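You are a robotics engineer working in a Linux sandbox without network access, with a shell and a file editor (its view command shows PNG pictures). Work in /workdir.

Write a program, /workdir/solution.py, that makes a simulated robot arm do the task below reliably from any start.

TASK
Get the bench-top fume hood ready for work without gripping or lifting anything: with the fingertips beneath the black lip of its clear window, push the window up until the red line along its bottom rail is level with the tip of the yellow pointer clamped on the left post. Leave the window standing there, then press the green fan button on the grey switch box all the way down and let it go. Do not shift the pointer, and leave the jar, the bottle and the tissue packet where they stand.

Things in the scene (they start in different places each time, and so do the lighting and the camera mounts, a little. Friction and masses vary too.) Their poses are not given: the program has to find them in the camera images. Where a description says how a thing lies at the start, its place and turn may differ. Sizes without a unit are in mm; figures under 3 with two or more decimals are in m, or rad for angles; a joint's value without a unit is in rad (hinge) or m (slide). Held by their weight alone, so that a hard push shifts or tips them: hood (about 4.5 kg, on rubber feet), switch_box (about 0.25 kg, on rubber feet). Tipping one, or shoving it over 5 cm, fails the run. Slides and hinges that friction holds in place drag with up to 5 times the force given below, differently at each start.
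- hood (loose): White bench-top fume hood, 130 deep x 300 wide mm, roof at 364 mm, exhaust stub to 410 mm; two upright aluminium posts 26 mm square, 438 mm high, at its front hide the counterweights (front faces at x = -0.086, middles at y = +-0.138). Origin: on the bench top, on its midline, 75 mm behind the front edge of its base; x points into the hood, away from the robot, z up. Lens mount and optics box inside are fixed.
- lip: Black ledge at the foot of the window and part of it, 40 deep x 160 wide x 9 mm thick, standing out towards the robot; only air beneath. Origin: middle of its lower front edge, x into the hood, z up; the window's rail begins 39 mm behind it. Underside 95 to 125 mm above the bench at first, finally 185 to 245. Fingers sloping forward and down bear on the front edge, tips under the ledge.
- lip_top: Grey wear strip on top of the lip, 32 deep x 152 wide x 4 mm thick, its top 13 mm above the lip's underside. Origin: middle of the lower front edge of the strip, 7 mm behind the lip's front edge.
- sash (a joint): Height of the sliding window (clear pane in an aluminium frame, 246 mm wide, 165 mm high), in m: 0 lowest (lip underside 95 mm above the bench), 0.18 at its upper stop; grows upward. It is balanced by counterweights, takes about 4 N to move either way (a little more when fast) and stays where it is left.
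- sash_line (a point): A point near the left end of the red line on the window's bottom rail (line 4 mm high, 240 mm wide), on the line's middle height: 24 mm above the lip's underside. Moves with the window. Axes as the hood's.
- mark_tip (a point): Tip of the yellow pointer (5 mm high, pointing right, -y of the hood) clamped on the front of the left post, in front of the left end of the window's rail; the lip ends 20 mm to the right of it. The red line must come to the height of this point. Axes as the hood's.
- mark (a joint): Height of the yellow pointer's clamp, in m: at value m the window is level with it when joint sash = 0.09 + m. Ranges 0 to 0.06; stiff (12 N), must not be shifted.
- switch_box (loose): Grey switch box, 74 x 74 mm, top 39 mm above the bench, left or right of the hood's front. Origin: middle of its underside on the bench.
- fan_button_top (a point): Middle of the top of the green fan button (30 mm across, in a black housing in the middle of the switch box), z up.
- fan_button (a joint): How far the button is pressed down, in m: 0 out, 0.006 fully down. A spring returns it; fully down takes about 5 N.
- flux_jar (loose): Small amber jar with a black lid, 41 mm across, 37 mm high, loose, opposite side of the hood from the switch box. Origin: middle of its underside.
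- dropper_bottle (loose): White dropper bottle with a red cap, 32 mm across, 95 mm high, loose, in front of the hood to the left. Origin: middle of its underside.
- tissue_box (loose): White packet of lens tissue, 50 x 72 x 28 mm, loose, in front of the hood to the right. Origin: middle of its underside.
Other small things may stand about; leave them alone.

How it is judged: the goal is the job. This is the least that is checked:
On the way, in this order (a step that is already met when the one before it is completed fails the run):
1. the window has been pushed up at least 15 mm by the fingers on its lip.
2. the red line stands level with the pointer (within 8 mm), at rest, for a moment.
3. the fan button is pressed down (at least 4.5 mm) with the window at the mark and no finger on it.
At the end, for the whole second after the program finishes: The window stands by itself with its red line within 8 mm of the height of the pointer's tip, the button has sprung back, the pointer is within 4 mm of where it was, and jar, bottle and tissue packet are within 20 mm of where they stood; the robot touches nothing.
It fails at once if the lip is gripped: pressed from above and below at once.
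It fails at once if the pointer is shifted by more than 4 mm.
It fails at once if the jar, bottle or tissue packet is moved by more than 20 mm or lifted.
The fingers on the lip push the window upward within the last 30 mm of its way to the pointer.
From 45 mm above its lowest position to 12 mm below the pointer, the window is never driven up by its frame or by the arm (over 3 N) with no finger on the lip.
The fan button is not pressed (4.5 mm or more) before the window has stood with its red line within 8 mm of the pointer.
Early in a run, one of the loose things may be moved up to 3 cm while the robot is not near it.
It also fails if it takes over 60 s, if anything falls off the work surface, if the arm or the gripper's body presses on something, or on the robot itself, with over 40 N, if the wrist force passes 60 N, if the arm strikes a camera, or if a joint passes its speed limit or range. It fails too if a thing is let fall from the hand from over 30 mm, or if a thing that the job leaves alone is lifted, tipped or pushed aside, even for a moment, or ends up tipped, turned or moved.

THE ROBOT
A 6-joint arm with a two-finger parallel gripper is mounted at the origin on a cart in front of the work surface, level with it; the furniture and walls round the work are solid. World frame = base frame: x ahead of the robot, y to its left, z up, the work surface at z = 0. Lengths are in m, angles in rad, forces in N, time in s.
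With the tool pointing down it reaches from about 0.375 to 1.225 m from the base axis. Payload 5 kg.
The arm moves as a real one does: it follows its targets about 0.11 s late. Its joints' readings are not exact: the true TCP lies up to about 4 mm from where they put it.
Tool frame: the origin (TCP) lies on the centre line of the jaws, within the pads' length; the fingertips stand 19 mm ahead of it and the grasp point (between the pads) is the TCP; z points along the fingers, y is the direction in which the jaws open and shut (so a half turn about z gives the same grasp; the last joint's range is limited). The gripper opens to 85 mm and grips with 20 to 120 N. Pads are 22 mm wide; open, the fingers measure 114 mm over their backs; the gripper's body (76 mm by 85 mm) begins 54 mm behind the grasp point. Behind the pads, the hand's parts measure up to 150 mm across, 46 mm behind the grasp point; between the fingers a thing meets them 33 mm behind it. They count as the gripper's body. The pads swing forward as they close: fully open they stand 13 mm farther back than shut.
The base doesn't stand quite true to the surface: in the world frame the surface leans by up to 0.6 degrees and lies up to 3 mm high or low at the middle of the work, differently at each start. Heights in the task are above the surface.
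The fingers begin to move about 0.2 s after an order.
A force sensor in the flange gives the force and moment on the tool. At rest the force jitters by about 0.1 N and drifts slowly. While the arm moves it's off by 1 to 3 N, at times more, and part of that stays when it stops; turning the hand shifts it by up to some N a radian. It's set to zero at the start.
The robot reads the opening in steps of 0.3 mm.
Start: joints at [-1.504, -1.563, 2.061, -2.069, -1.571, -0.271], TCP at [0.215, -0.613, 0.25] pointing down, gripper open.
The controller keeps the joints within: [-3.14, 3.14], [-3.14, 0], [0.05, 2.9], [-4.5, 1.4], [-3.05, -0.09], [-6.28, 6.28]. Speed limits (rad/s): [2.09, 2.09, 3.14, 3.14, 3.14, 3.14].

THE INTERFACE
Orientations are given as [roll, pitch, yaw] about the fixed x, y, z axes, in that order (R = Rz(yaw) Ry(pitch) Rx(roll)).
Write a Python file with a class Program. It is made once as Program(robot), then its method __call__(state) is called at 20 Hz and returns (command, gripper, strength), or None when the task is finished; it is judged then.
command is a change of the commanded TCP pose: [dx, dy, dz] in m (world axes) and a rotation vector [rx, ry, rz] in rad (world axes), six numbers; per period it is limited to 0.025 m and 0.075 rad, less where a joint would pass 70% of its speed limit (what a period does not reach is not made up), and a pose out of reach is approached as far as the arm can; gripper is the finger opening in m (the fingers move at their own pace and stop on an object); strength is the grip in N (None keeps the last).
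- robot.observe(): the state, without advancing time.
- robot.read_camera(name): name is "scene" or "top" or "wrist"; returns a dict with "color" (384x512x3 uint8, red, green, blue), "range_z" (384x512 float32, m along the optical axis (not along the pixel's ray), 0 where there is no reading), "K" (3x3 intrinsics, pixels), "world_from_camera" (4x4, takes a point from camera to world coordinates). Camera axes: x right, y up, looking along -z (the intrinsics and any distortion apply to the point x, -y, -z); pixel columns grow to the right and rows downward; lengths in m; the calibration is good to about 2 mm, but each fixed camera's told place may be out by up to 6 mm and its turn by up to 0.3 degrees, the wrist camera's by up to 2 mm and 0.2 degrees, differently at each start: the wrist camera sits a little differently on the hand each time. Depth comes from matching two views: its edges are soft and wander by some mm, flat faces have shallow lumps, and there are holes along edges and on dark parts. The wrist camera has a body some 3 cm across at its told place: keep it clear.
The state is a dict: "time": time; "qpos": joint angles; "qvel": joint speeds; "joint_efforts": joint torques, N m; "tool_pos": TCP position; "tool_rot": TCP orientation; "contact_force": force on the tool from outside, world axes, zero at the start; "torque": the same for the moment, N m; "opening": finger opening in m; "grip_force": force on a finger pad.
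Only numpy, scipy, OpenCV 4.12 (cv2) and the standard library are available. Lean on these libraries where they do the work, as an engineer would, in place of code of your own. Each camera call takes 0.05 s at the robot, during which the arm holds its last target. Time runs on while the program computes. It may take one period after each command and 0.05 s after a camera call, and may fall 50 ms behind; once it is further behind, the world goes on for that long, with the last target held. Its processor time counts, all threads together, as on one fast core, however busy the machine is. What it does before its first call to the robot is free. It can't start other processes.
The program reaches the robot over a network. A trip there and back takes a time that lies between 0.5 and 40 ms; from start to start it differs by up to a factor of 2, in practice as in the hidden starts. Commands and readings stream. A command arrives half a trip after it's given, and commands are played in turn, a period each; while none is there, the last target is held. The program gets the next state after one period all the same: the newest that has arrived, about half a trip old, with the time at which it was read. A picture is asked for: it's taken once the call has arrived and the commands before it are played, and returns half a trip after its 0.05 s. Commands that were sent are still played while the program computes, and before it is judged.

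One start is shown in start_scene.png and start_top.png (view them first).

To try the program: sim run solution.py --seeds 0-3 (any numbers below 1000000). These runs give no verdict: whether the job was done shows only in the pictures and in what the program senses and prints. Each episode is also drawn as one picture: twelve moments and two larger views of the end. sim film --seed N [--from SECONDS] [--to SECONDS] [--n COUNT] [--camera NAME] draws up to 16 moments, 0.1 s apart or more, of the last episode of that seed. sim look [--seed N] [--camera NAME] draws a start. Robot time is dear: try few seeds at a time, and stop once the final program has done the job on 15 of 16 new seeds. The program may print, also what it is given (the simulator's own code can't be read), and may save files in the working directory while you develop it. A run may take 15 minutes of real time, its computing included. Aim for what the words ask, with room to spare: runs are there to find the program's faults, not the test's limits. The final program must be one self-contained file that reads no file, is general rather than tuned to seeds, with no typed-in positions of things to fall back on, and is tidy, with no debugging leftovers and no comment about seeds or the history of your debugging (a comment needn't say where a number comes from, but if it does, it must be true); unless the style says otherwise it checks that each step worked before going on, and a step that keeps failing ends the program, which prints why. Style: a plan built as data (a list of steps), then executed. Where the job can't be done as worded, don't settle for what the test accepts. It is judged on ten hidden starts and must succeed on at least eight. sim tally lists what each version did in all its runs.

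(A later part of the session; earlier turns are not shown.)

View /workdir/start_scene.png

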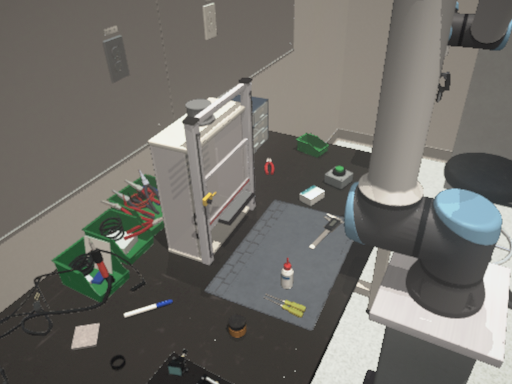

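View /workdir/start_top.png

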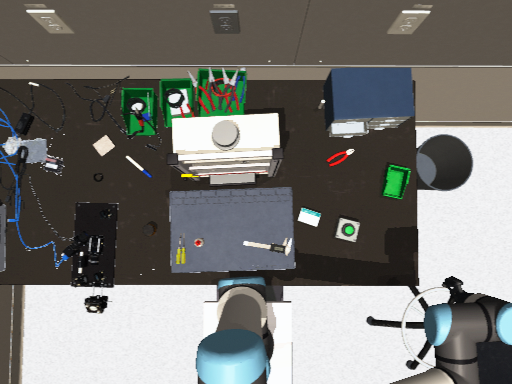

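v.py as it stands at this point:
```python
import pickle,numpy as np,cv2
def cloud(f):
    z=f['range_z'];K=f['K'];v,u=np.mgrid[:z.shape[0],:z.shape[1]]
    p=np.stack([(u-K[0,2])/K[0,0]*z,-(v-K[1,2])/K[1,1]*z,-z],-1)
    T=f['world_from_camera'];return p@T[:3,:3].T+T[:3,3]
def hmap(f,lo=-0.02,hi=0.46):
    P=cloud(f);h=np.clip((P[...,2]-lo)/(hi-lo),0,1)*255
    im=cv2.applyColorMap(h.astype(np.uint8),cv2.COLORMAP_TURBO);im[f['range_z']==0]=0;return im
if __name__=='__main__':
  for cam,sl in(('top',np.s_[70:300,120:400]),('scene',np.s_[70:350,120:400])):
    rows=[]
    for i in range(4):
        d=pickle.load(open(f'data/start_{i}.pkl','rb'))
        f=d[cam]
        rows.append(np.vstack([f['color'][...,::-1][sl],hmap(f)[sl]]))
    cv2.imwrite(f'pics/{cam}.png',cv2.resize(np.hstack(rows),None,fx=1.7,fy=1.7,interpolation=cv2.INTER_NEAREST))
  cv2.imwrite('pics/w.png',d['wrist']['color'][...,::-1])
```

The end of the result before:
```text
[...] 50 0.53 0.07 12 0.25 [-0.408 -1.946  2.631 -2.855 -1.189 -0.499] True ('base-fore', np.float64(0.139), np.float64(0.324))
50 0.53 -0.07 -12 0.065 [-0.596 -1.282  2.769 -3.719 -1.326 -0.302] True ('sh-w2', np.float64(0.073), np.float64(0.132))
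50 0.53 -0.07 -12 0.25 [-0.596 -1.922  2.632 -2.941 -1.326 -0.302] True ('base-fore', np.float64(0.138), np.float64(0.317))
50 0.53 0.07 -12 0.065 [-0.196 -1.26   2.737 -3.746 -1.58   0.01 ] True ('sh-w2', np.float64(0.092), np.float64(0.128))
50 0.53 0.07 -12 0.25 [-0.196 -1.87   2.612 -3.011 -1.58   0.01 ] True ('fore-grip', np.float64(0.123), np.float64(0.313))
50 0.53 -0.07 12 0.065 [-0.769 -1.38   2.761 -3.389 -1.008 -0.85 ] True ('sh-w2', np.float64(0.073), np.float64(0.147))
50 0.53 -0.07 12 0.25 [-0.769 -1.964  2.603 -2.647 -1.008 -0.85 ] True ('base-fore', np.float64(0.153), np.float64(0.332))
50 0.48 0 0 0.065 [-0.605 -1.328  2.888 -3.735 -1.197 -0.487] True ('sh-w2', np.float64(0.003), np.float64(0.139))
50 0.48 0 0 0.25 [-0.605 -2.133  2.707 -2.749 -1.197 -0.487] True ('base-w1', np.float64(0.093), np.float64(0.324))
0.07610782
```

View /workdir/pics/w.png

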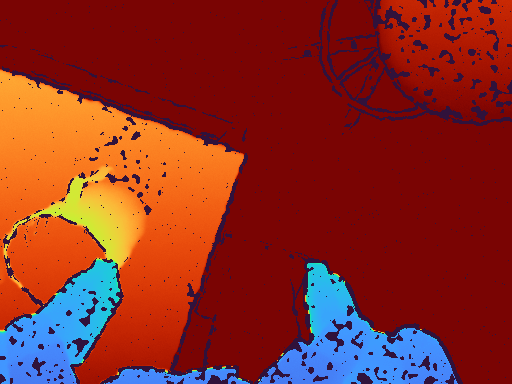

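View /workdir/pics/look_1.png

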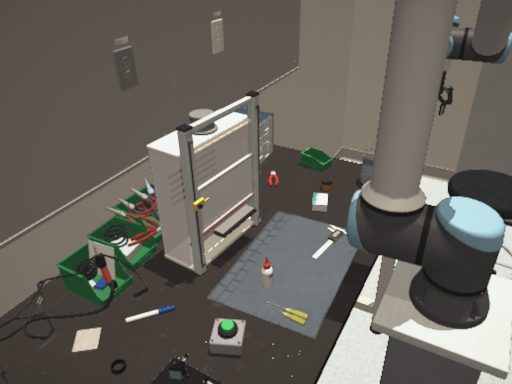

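```bash
cd /workdir; cat > ex.py <<'E'
import numpy as np, pickle, os, cv2
from scipy.spatial.transform import Rotation as Ro
def cloud(f):
    z=f['range_z'];K=f['K'];v,u=np.mgrid[:z.shape[0],:z.shape[1]]
    p=np.stack([(u-K[0,2])/K[0,0]*z,-(v-K[1,2])/K[1,1]*z,-z],-1)
    T=f['world_from_camera'];return p@T[:3,:3].T+T[:3,3]
def rot(yaw,slope):
    z=np.array([np.cos(slope)*np.cos(yaw),np.cos(slope)*np.sin(yaw),-np.sin(slope)])
    y=np.array([np.sin(yaw),-np.cos(yaw),0]);return Ro.from_matrix(np.c_[np.cross(y,z),y,z])
class Program:
    def __init__(s, robot):
        s.r=robot; s.g=None
    def __call__(s, st):
        s.st=st
        if s.g is None:
            s.p=st['tool_pos'].copy(); s.R=Ro.from_euler('xyz',st['tool_rot']); s.g=s.run()
        return next(s.g,None)
    def go(s,p,R,T):
        p0,R0=s.p,s.R;rv=(R*R0.inv()).as_rotvec();n=int(T*20)
        for i in range(1,n+1):
            t=i/n;t=t*t*(3-2*t)
            pn=p0+t*(p-p0);Rn=Ro.from_rotvec(t*rv)*R0
            c=np.r_[pn-s.p,(Rn*s.R.inv()).as_rotvec()];s.p,s.R=pn,Rn
            yield c,0.0,40
        for i in range(10): yield np.zeros(6),0.0,40
        print(round(s.st['time'],2),'err',np.round((s.st['tool_pos']-p)*1000,2),np.round((Ro.from_euler('xyz',s.st['tool_rot'])*R.inv()).as_rotvec(),4),'q',np.round(s.st['qpos'],2),'F',np.round(s.st['contact_force'],2),s.st['opening'])
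    def run(s):
        f=s.r.read_camera('top');P=cloud(f);out=dict(top=f,views=[])
        m=(f['range_z']>0)&(abs(P[...,2]-.364)<.015)&(P[...,0]>.4)&(P[...,0]<.85)&(abs(P[...,1])<.3)
        m=cv2.morphologyEx(m.astype(np.uint8),cv2.MORPH_OPEN,np.ones((3,3)))>0
        c,(w,h),a=cv2.minAreaRect(P[m][:,:2].astype(np.float32))
        yaw=np.radians((a+45)%90-45);H=Ro.from_euler('z',yaw);o=np.r_[c,0];print(o,yaw,w,h)
        out['hood']=(o,yaw)
        yield from s.go(np.array([.42,-.40,.33]),rot(-.8,1.3),2)
        r=np.radians
        for p,dy,sl,T in(([-.18,.04,.28],0,45,2.5),([-.17,.04,.22],0,38,1),([-.16,.05,.17],0,38,1),([-.15,.06,.20],-.15,25,1.2),([-.16,.09,.26],-.15,25,1),([-.18,0,.30],0,60,1.5)):
            yield from s.go(o+H.apply(p),rot(yaw+dy,r(sl)),T)
            out['views'].append((s.r.read_camera('wrist'),s.st))
        out['scene']=s.r.read_camera('scene')
        hsv=cv2.cvtColor(f['color'],cv2.COLOR_RGB2HSV)
        g=(hsv[...,0]>50)&(hsv[...,0]<85)&(hsv[...,1]>100)&(hsv[...,2]>100)&(f['range_z']>0)&(P[...,0]<.55)&(abs(P[...,1])<.46)
        b=np.median(P[g],0);print(b)
        yield from s.go(np.r_[b[:2],.25],rot(np.arctan2(b[1],b[0])-.3,r(90)),2.5)
        out['views'].append((s.r.read_camera('wrist'),s.st))
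        yield from s.go(np.r_[b[:2],.12],s.R,1)
        out['views'].append((s.r.read_camera('wrist'),s.st))
        n=len([x for x in os.listdir('/workdir/data') if x.startswith('ex')])
        pickle.dump(out,open(f'/workdir/data/ex_{n}.pkl','wb'))
E
sim run ex.py --seeds 0-1; cat > s.py <<'E'
import pickle,sys,numpy as np,cv2
from v import *
d=pickle.load(open(sys.argv[1],'rb'))
ims=[f['color'][...,::-1] for f,_ in d['views']];hs=[hmap(f,0,.35) for f,_ in d['views']]
cv2.imwrite(sys.argv[2],np.vstack([np.hstack(ims[:4]),np.hstack(hs[:4]),np.hstack(ims[4:8]),np.hstack(hs[4:8])]))
E
python3 s.py data/ex_0.pkl pics/e0.png;python3 s.py data/ex_1.pkl pics/e1.png
```

View /workdir/pics/e0.png

View /workdir/pics/e1.png

```text
seed 0: ran (20.33 s)
  peaks (forces smoothed over 0.04 s; joint_speed as a share of its limit): {'wrist_N': 0.9, 'joint_speed': 0.44}
  printed:
    [ 0.69632232 -0.0503391   0.        ] -0.19413365766436164 0.29403239488601685 0.10628721117973328
    2.57 err [ 0.   -0.01  0.01] [-0. -0. -0.] q [-1.11 -1.85  2.23 -2.21 -1.49 -0.29] F [-4.71 -0.83 -2.76] 0.0
    5.57 err [-0.    0.01  0.  ] [ 0. -0.  0.] q [-0.35 -1.95  2.64 -3.04 -1.46 -0.11] F [-7.03 -4.81 -6.16] 0.0
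    7.15 err [ 0. -0. -0.] [ 0.  0. -0.] q [-0.36 -1.69  2.74 -3.53 -1.44 -0.1 ] F [-6.32 -4.09 -6.95] 0.0
    8.73 err [ 0.01 -0.    0.  ] [ 0. -0.  0.] q [-0.32 -1.46  2.75 -3.76 -1.47 -0.08] F [-5.7  -4.38 -6.25] 0.0
    10.52 err [ 0.  0. -0.] [ 0. -0.  0.] q [-0.17 -1.29  2.71 -4.12 -1.73  0.07] F [-3.06 -4.21 -8.28] 0.0
    12.1 err [ 0.01 -0.01  0.02] [-0. -0. -0.] q [-0.07 -1.51  2.68 -3.86 -1.82  0.12] F [-2.83 -4.87 -8.54] 0.0
    14.18 err [ 0.01 -0.01  0.  ] [ 0. -0. -0.] q [-0.44 -2.03  2.49 -2.55 -1.45 -0.21] F [-8.09 -3.14 -4.48] 0.0
    [0.44817871 0.35400229 0.06118587]
    17.35 err [ 0.01 -0.    0.02] [ 0. -0. -0.] q [ 0.36 -1.7   2.19 -2.06 -1.57 -0.01] F [-12.29  -9.26  -0.09] 0.0
    18.93 err [-0.   -0.01 -0.01] [-0.  0. -0.] q [ 0.36 -1.54  2.32 -2.35 -1.57 -0.01] F [-12.68  -8.69   0.09] 0.0
seed 1: ran (20.47 s, 0.12 s of it while the program computed)
  peaks (forces smoothed over 0.04 s; joint_speed as a share of its limit): {'wrist_N': 0.92, 'joint_speed': 0.48}
  printed:
    [0.70656204 0.05500496 0.        ] 0.16217249550058907 0.10406642407178879 0.2881213426589966
    2.69 err [-0.   -0.    0.01] [-0.  0. -0.] q [-1.11 -1.85  2.23 -2.21 -1.49 -0.29] F [0.46 3.82 1.19] 0.0
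    5.69 err [-0.    0.01 -0.01] [0. 0. 0.] q [-0.44 -2.02  2.65 -2.89 -1.16 -0.45] F [-3.77  7.46  3.49] 0.0
    7.28 err [-0.    0.   -0.01] [0. 0. 0.] q [-0.47 -1.76  2.77 -3.38 -1.09 -0.42] F [-4.24  7.83  3.53] 0.0
    8.86 err [ 0. -0. -0.] [ 0.  0. -0.] q [-0.42 -1.52  2.79 -3.65 -1.12 -0.38] F [-5.03  7.88  3.51] 0.0
    10.64 err [-0.    0.01  0.  ] [ 0. -0.  0.] q [-0.3  -1.32  2.79 -4.15 -1.28 -0.14] F [-6.04  7.53  2.65] 0.0
    12.23 err [-0.  0.  0.] [-0.  0.  0.] q [-0.22 -1.59  2.77 -3.87 -1.36 -0.1 ] F [-6.25  7.5   2.64] 0.0
    14.32 err [-0.  0. -0.] [-0.  0. -0.] q [-0.45 -2.02  2.47 -2.47 -1.28 -0.54] F [-1.63  8.81  2.36] 0.0
    [0.46888144 0.3679457  0.05260932]
    17.48 err [0. 0. 0.] [-0. -0. -0.] q [ 0.37 -1.66  2.15 -2.06 -1.57  0.  ] F [ 1.37 10.24  0.13] 0.0
    19.07 err [ 0. -0. -0.] [-0.  0.  0.] q [ 0.37 -1.5   2.28 -2.35 -1.57  0.  ] F [ 1.68 10.02  0.52] 0.0
seed 0 drawn, picture: /workdir/pics/film_6_0.png
seed 1 drawn, picture: /workdir/pics/film_6_1.png
2 run
```

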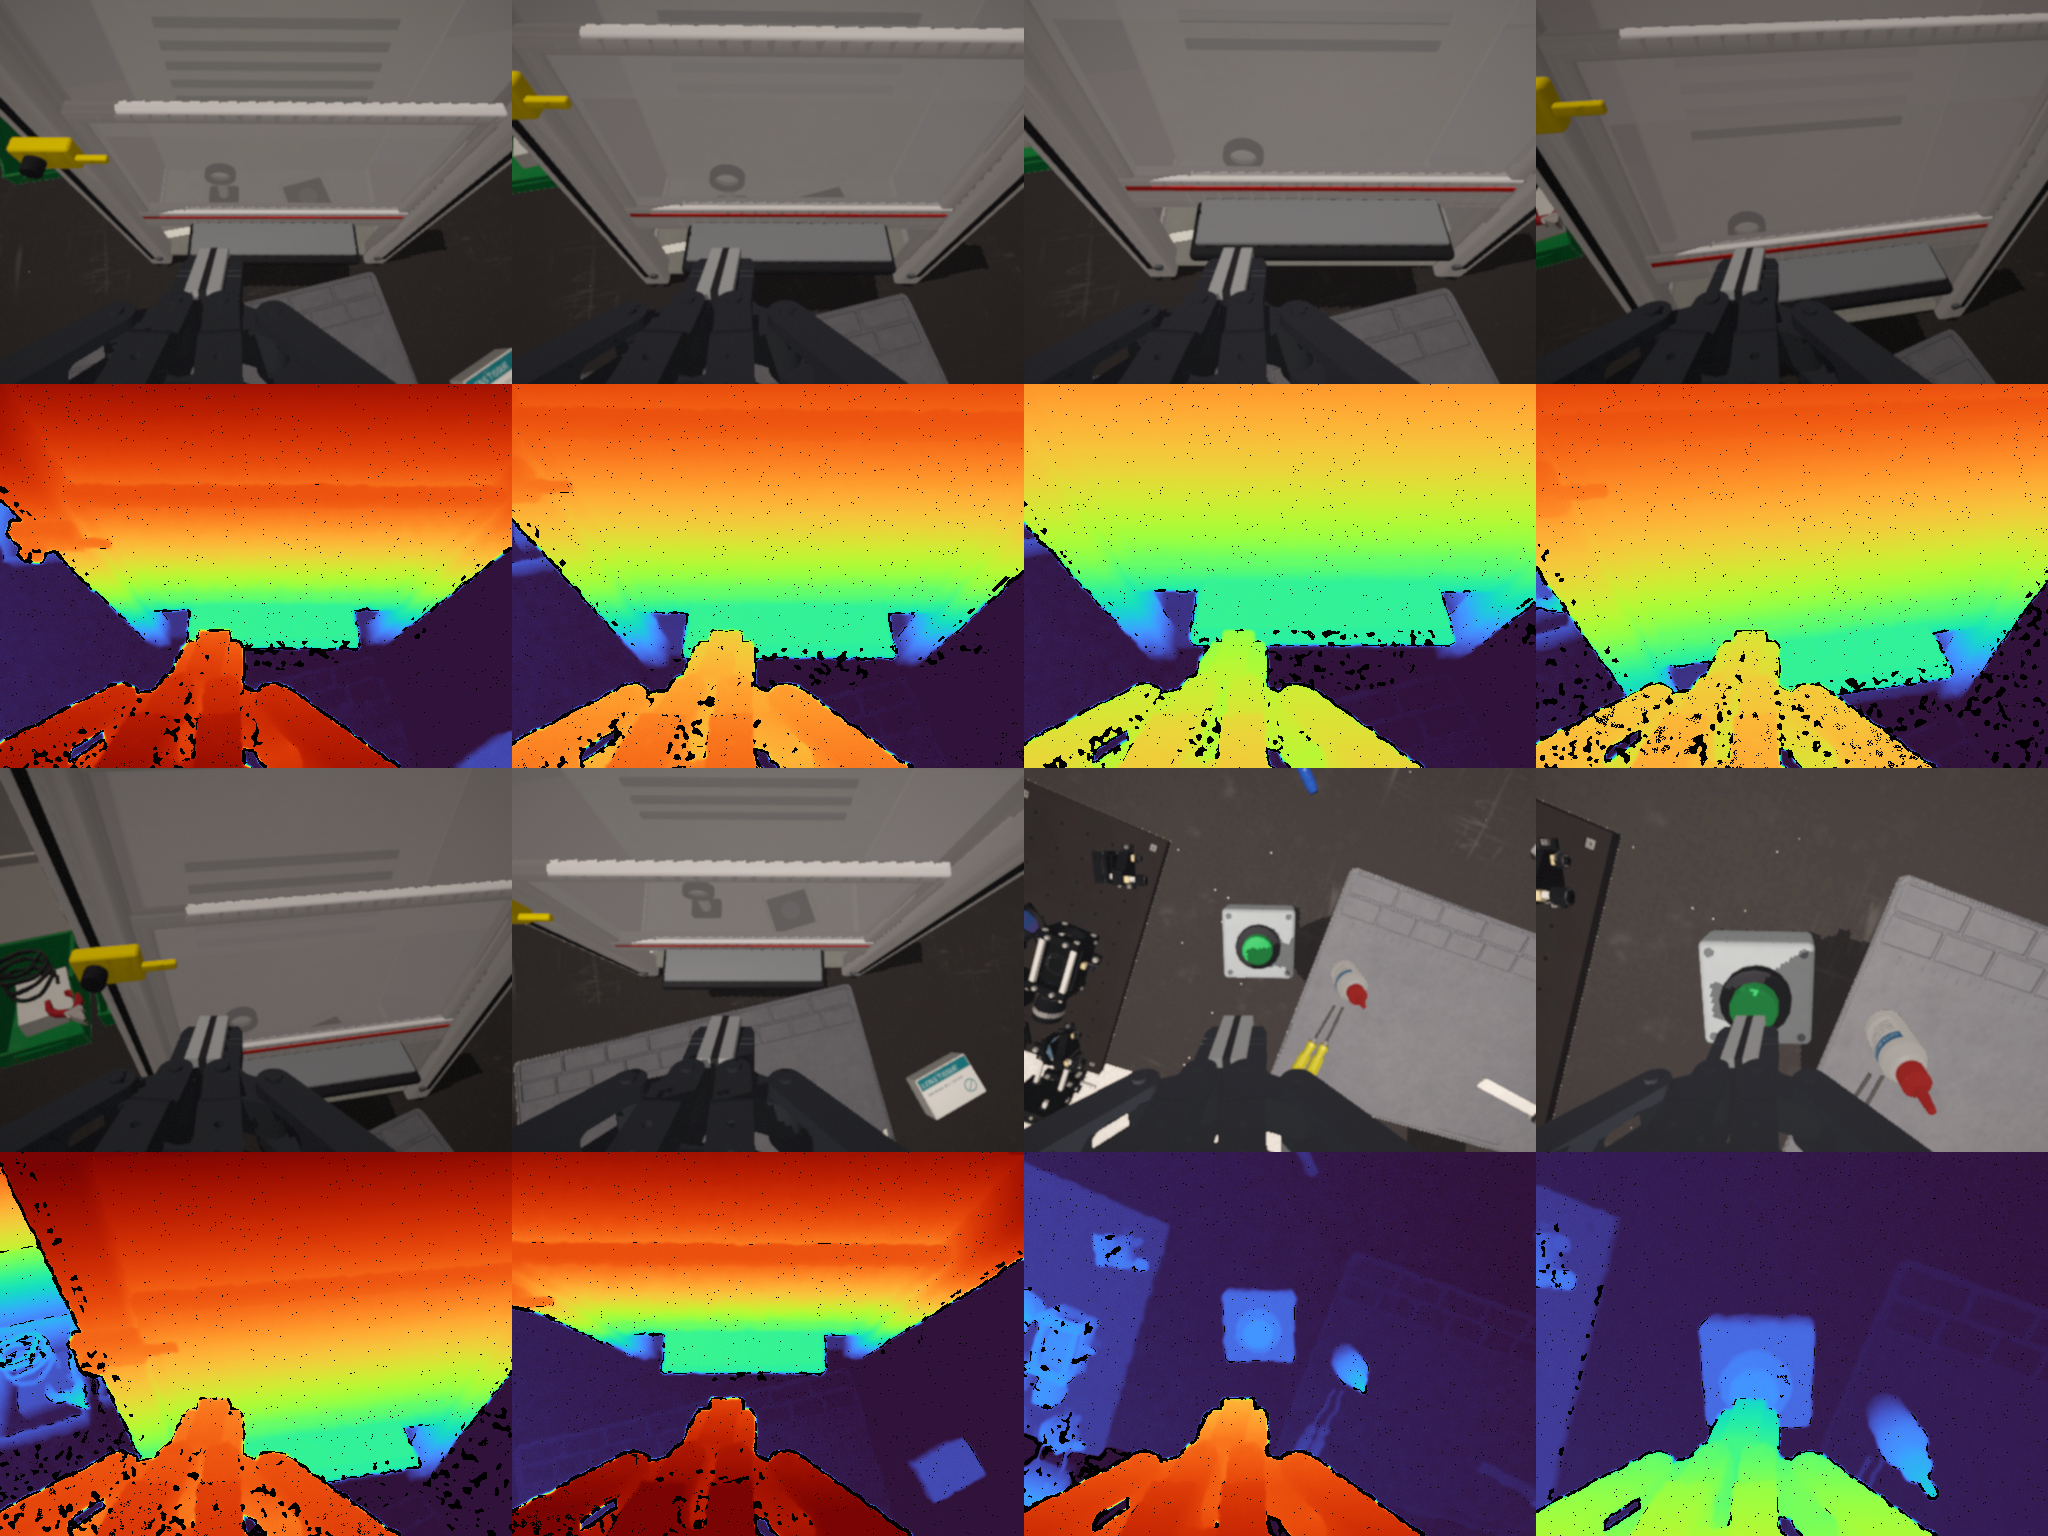

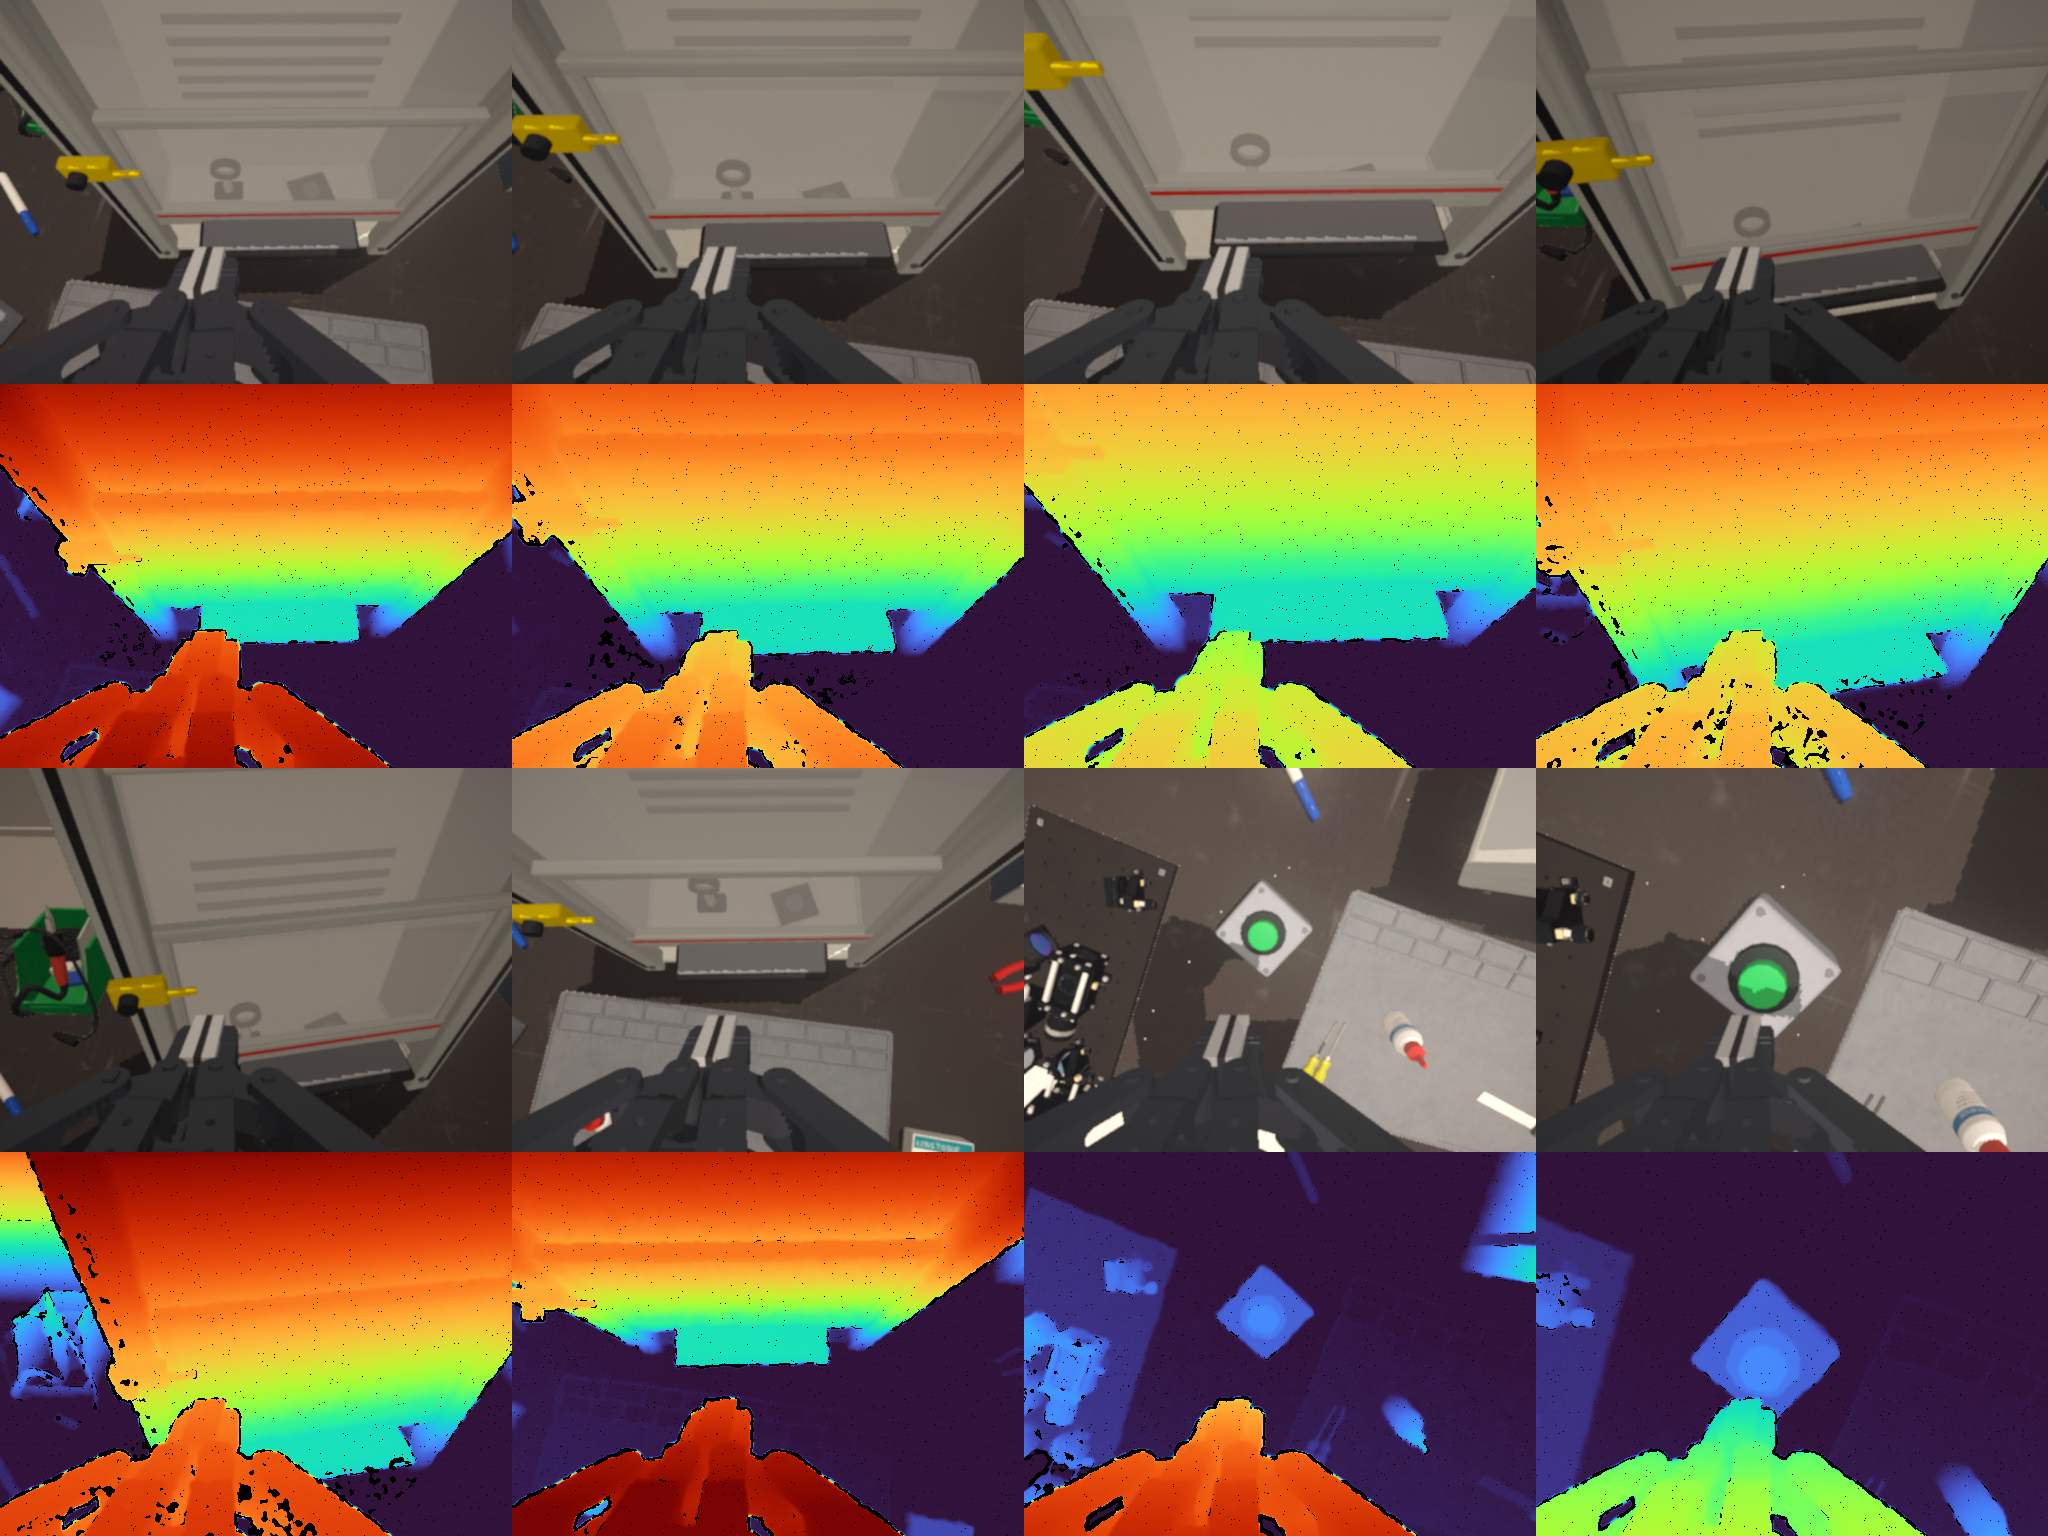

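```bash
cd /workdir; cat > g.py <<'E'
import pickle,sys,numpy as np,cv2
from v import *
from scipy.spatial.transform import Rotation as Ro
from scipy.optimize import least_squares
np.set_printoptions(precision=4,suppress=True,linewidth=160)
def rays(f,u,v):
    K=f['K'];T=f['world_from_camera'];d=np.stack([(u-K[0,2])/K[0,0],-(v-K[1,2])/K[1,1],-np.ones_like(u)],-1)@T[:3,:3].T
    return T[:3,3],d
ims=[]
for n in (0,1):
    d=pickle.load(open(f'data/ex_{n}.pkl','rb'));o,yaw=d['hood'];R=Ro.from_euler('z',yaw).as_matrix()
    im=np.zeros((1000,600,3),np.uint8);tips=[];lines=[]
    for k,(f,st) in enumerate(d['views'][:6]):
        P=(cloud(f)-o)@R;ok=f['range_z']>0
        hsv=cv2.cvtColor(f['color'],cv2.COLOR_RGB2HSV).astype(int)
        red=((hsv[...,0]<8)|(hsv[...,0]>172))&(hsv[...,1]>110)&(hsv[...,2]>50)&(abs(P[...,1])<.11)&(P[...,2]>.1)&ok
        yel=(hsv[...,0]>18)&(hsv[...,0]<35)&(hsv[...,1]>130)&(hsv[...,2]>60)
        Q=P[red];A=np.c_[np.ones(len(Q)),Q[:,1]]
        print(n,k,'red x',np.linalg.lstsq(A,Q[:,0])[0],'z',np.linalg.lstsq(A,Q[:,2])[0],np.median(hsv[red],0),red.sum())
        v,u=np.nonzero(red);c,dd=rays(f,u*1.,v*1.);lines.append(((c-o)@R,dd@R))
        zl=np.median(Q[:,2])
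        m=ok&(abs(P[...,1])<.09)&(P[...,2]>zl+.025)&(P[...,2]<zl+.11)&(P[...,0]>-.11)
        Q=P[m];A=np.c_[np.ones(len(Q)),Q[:,1],Q[:,2]-.2];co=np.linalg.lstsq(A,Q[:,0])[0];print('   pane',co,np.std(A@co-Q[:,0]))
        m=ok&(abs(P[...,1])<.1)&(abs(P[...,2]-zl+.013)<.006)&(P[...,0]<co[0]-.015)&(P[...,0]>-.16)
        Q=P[m];print('   lip',np.median(Q[:,2]),np.percentile(Q[:,0],[.5,2]),np.percentile(Q[:,1],[.5,99.5]))
        if yel.sum()>50:
            v,u=np.nonzero(yel);s=(u>u.max()-12)&(u<u.max()-3);s2=s&ok[v,u]
            print('   tip',np.median(P[v[s2],u[s2]],0),np.median(hsv[yel],0))
            c,dd=rays(f,np.array([u.max()-2.]),np.array([v[s].mean()]));tips.append(((c-o)@R,dd[0]@R))
        if k in (1,2,3):
          m=ok&(((abs(P[...,1])<.06))|yel|((abs(P[...,1]+.138)<.005)))
          for p,c in zip(P[m],f['color'][m]):
            x=int((p[0]+.2)*4000);y=int((.3-p[2])*4000)
            if 0<=x<600 and 0<=y<1000: im[y,x]=np.clip(c[::-1]*1.5+30,0,255)
    r=least_squares(lambda p:np.concatenate([np.cross(p-c,dd/np.linalg.norm(dd)) for c,dd in tips]),[-.1,.1,.2]);print('tip tri',r.x,abs(r.fun).max())
    def res(p):
        out=[]
        for c,dd in lines:
            t=(p[0]+p[1]*c[1]-c[0])/(dd[:,0]-p[1]*dd[:,1]);Q=c+t[:,None]*dd;out.append(Q[:,2]-p[2]-p[3]*Q[:,1])
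        return out
    r=least_squares(lambda p:np.concatenate(res(p)),[-.09,0,.13,0]);print('line tri',r.x,np.array([x.mean() for x in res(r.x)]))
    for x in range(0,600,40): im[::8,x]=(255,100,0)
    for y in range(0,1000,40): im[y,::8]=(255,100,0)
    ims.append(im)
    for f,st in d['views'][6:]:
        P=cloud(f);hsv=cv2.cvtColor(f['color'],cv2.COLOR_RGB2HSV)
        g=(hsv[...,0]>50)&(hsv[...,0]<85)&(hsv[...,1]>100)&(hsv[...,2]>50)&(f['range_z']>0)
        print('button',np.median(P[g],0),np.percentile(P[g][:,2],[5,50,95]),np.median(P[...,2][(f['range_z']>0)&(P[...,2]<.01)]))
    f,st=d['views'][0];Rt=Ro.from_euler('xyz',st['tool_rot']).as_matrix();P=(cloud(f)-st['tool_pos'])@Rt
    m=(f['range_z']>0)&(abs(P[...,0])<.05)&(abs(P[...,1])<.03)&(P[...,2]<.03)
    for z in np.arange(-.06,.025,.005):
        s=m&(abs(P[...,2]-z)<.0025)
        if s.sum()>3:print(round(z,3),np.percentile(P[s][:,0],[50,95]),np.percentile(P[s][:,1],[1,99]))
cv2.imwrite('pics/prof.png',np.hstack(ims))
E
python3 g.py
```

View /workdir/pics/prof.png

View /workdir/pics/film_6_0.png

```text
0 0 red x [-0.0915 -0.0054] z [0.1438 0.0097] [  1. 141. 134.] 712
   pane [-0.0871 -0.0069  0.0079] 0.0005305533171339958
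   lip 0.13292414593267793 [-0.129  -0.1284] [-0.0696  0.0833]
   tip [-0.107   0.1095  0.2672] [ 25. 255. 157.]
0 1 red x [-0.091  -0.0083] z [0.1439 0.0163] [  1.  177.5 125. ] 960
   pane [-0.0865 -0.0079  0.0074] 0.0005421495263267549
   lip 0.13233509369254182 [-0.1292 -0.1285] [-0.07    0.0827]
   tip [-0.1064  0.1068  0.2664] [ 25. 255. 112.]
0 2 red x [-0.0908 -0.0075] z [0.1436 0.0151] [  1. 197. 120.] 1697
   pane [-0.0863 -0.0084  0.0086] 0.0005890484882909284
   lip 0.13226353904926227 [-0.1297 -0.1289] [-0.0706  0.082 ]
0 3 red x [-0.0909 -0.0144] z [0.1439 0.0193] [  1. 190. 103.] 1215
   pane [-0.0859 -0.0097  0.0071] 0.000587098948232442
   lip 0.13200711093931378 [-0.1289 -0.1281] [-0.0705  0.0419]
   tip [-0.1066  0.1067  0.2657] [ 25. 255. 101.]
0 4 red x [-0.0909 -0.0165] z [0.1437 0.0232] [  1. 169. 111.] 688
   pane [-0.0862 -0.0106  0.0122] 0.0007992320175041729
   lip 0.13193619571199547 [-0.1284 -0.128 ] [-0.0701  0.0636]
   tip [-0.1065  0.1093  0.2662] [ 25. 255. 114.]
0 5 red x [-0.0917 -0.0027] z [0.1435 0.0059] [  1. 147. 144.] 459
   pane [-0.0875 -0.0055  0.0042] 0.0004800356721426922
   lip 0.13381064784713592 [-0.1291 -0.1286] [-0.0703  0.0832]
   tip [-0.1067  0.1086  0.2682] [ 25. 255. 122.]
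tip tri [-0.1057  0.1061  0.2651] 0.0008710000342231558
line tri [-0.0924 -0.0029  0.1461  0.0058] [-0.0001  0.0002 -0.0001 -0.0001  0.0003  0.0001]
button [0.4397 0.3558 0.0659] [0.0587 0.0659 0.0674] 0.004810982038616518
button [0.4462 0.3564 0.0658] [0.0584 0.0658 0.0723] 0.004880343078021571
-0.06 [0.0167 0.0176] [-0.0171  0.017 ]
-0.055 [0.0165 0.0175] [-0.0187  0.0169]
-0.05 [0.0166 0.0176] [-0.0252  0.0165]
-0.045 [0.0115 0.0163] [-0.0298  0.0299]
-0.04 [0.0088 0.0126] [-0.0292  0.0297]
-0.035 [0.0112 0.0129] [-0.0294  0.0296]
-0.03 [0.0115 0.0133] [-0.0286  0.0289]
-0.025 [0.0112 0.0133] [-0.0254  0.0251]
-0.02 [0.0096 0.0119] [-0.0264  0.0261]
-0.015 [0.0106 0.0114] [-0.0267  0.019 ]
-0.01 [0.0092 0.0113] [-0.0128  0.0142]
-0.005 [0.0079 0.0112] [-0.0164  0.0208]
-0.0 [0.0099 0.0114] [-0.0153  0.0139]
0.005 [0.0088 0.0114] [-0.0157  0.0139]
0.01 [0.0104 0.0114] [-0.0171  0.0134]
0.015 [0.0088 0.0108] [-0.0199  0.0132]
0.02 [0.007  0.0087] [-0.0221  0.0117]
1 0 red x [-0.0809 -0.0206] z [0.1255 0.01  ] [  3. 144. 140.] 497
   pane [-0.0761 -0.0225  0.0121] 0.000552239360312514
   lip 0.11508330248876018 [-0.119  -0.1182] [-0.0762  0.0762]
   tip [-0.0963  0.1049  0.2323] [ 24. 255. 166.]
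1 1 red x [-0.0805 -0.0235] z [0.1254 0.0136] [  3. 161. 139.] 871
   pane [-0.0757 -0.0236  0.013 ] 0.0005475395974004402
   lip 0.11463612965009891 [-0.1191 -0.1183] [-0.0782  0.0753]
   tip [-0.097   0.1018  0.2339] [ 24. 255. 156.]
1 2 red x [-0.0805 -0.0222] z [0.1253 0.0109] [  2. 169. 148.] 1320
   pane [-0.0755 -0.0231  0.0137] 0.0005766410493927353
   lip 0.11427387780969812 [-0.1199 -0.1189] [-0.0776  0.0757]
   tip [-0.0974  0.0996  0.2335] [ 24. 255. 158.]
1 3 red x [-0.0811 -0.0373] z [0.1262 0.0289] [  2. 173. 122.] 915
   pane [-0.075  -0.0257  0.0157] 0.0011730850840955813
   lip 0.11392535661723228 [-0.1183 -0.1173] [-0.0782  0.0439]
   tip [-0.0971  0.1014  0.2331] [ 24. 255. 140.]
1 4 red x [-0.0807 -0.0343] z [0.1254 0.0267] [  3. 161. 124.] 589
   pane [-0.0752 -0.0266  0.0166] 0.001129187281375877
   lip 0.11362449643528803 [-0.1182 -0.1174] [-0.0775  0.0447]
   tip [-0.0965  0.104   0.2326] [ 24. 255. 146.]
1 5 red x [-0.0869 -0.1068] z [0.133  0.0987] [  3. 132. 142.] 406
   pane [-0.0763 -0.0216  0.0138] 0.0004904176534465773
   lip 0.1158207499495789 [-0.1193 -0.1183] [-0.0762  0.076 ]
   tip [-0.0972  0.1047  0.2347] [ 24. 255. 177.]
tip tri [-0.0963  0.0999  0.2322] 0.001262068271371139
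line tri [-0.1056  0.3583  0.1729 -0.7649] [ 0.0089 -0.002  -0.0068 -0.0108 -0.0051  0.0474]
button [0.4744 0.3697 0.0611] [0.0549 0.0611 0.0627] 0.0007842603975422024
button [0.477  0.3694 0.061 ] [0.0543 0.061  0.0622] -0.000337753319456513
-0.06 [0.017 0.018] [-0.0186  0.0154]
-0.055 [0.0169 0.0179] [-0.021  0.015]
-0.05 [0.017  0.0179] [-0.0237  0.0297]
-0.045 [0.0118 0.0168] [-0.0299  0.0298]
-0.04 [0.0093 0.0129] [-0.0296  0.0296]
-0.035 [0.0103 0.013 ] [-0.0291  0.0295]
-0.03 [0.0118 0.0135] [-0.0281  0.029 ]
-0.025 [0.0116 0.0137] [-0.0261  0.0254]
-0.02 [0.0099 0.0122] [-0.0263  0.0216]
-0.015 [0.0109 0.0118] [-0.019   0.0222]
-0.01 [0.0089 0.0118] [-0.0197  0.0173]
-0.005 [0.0082 0.0115] [-0.0182  0.0191]
-0.0 [0.0088 0.0116] [-0.0212  0.0153]
0.005 [0.0094 0.0118] [-0.0157  0.0164]
0.01 [0.0108 0.0117] [-0.0227  0.0165]
0.015 [0.0075 0.0108] [-0.0243  0.0121]
0.02 [0.0034 0.0083] [-0.0235  0.0173]
```

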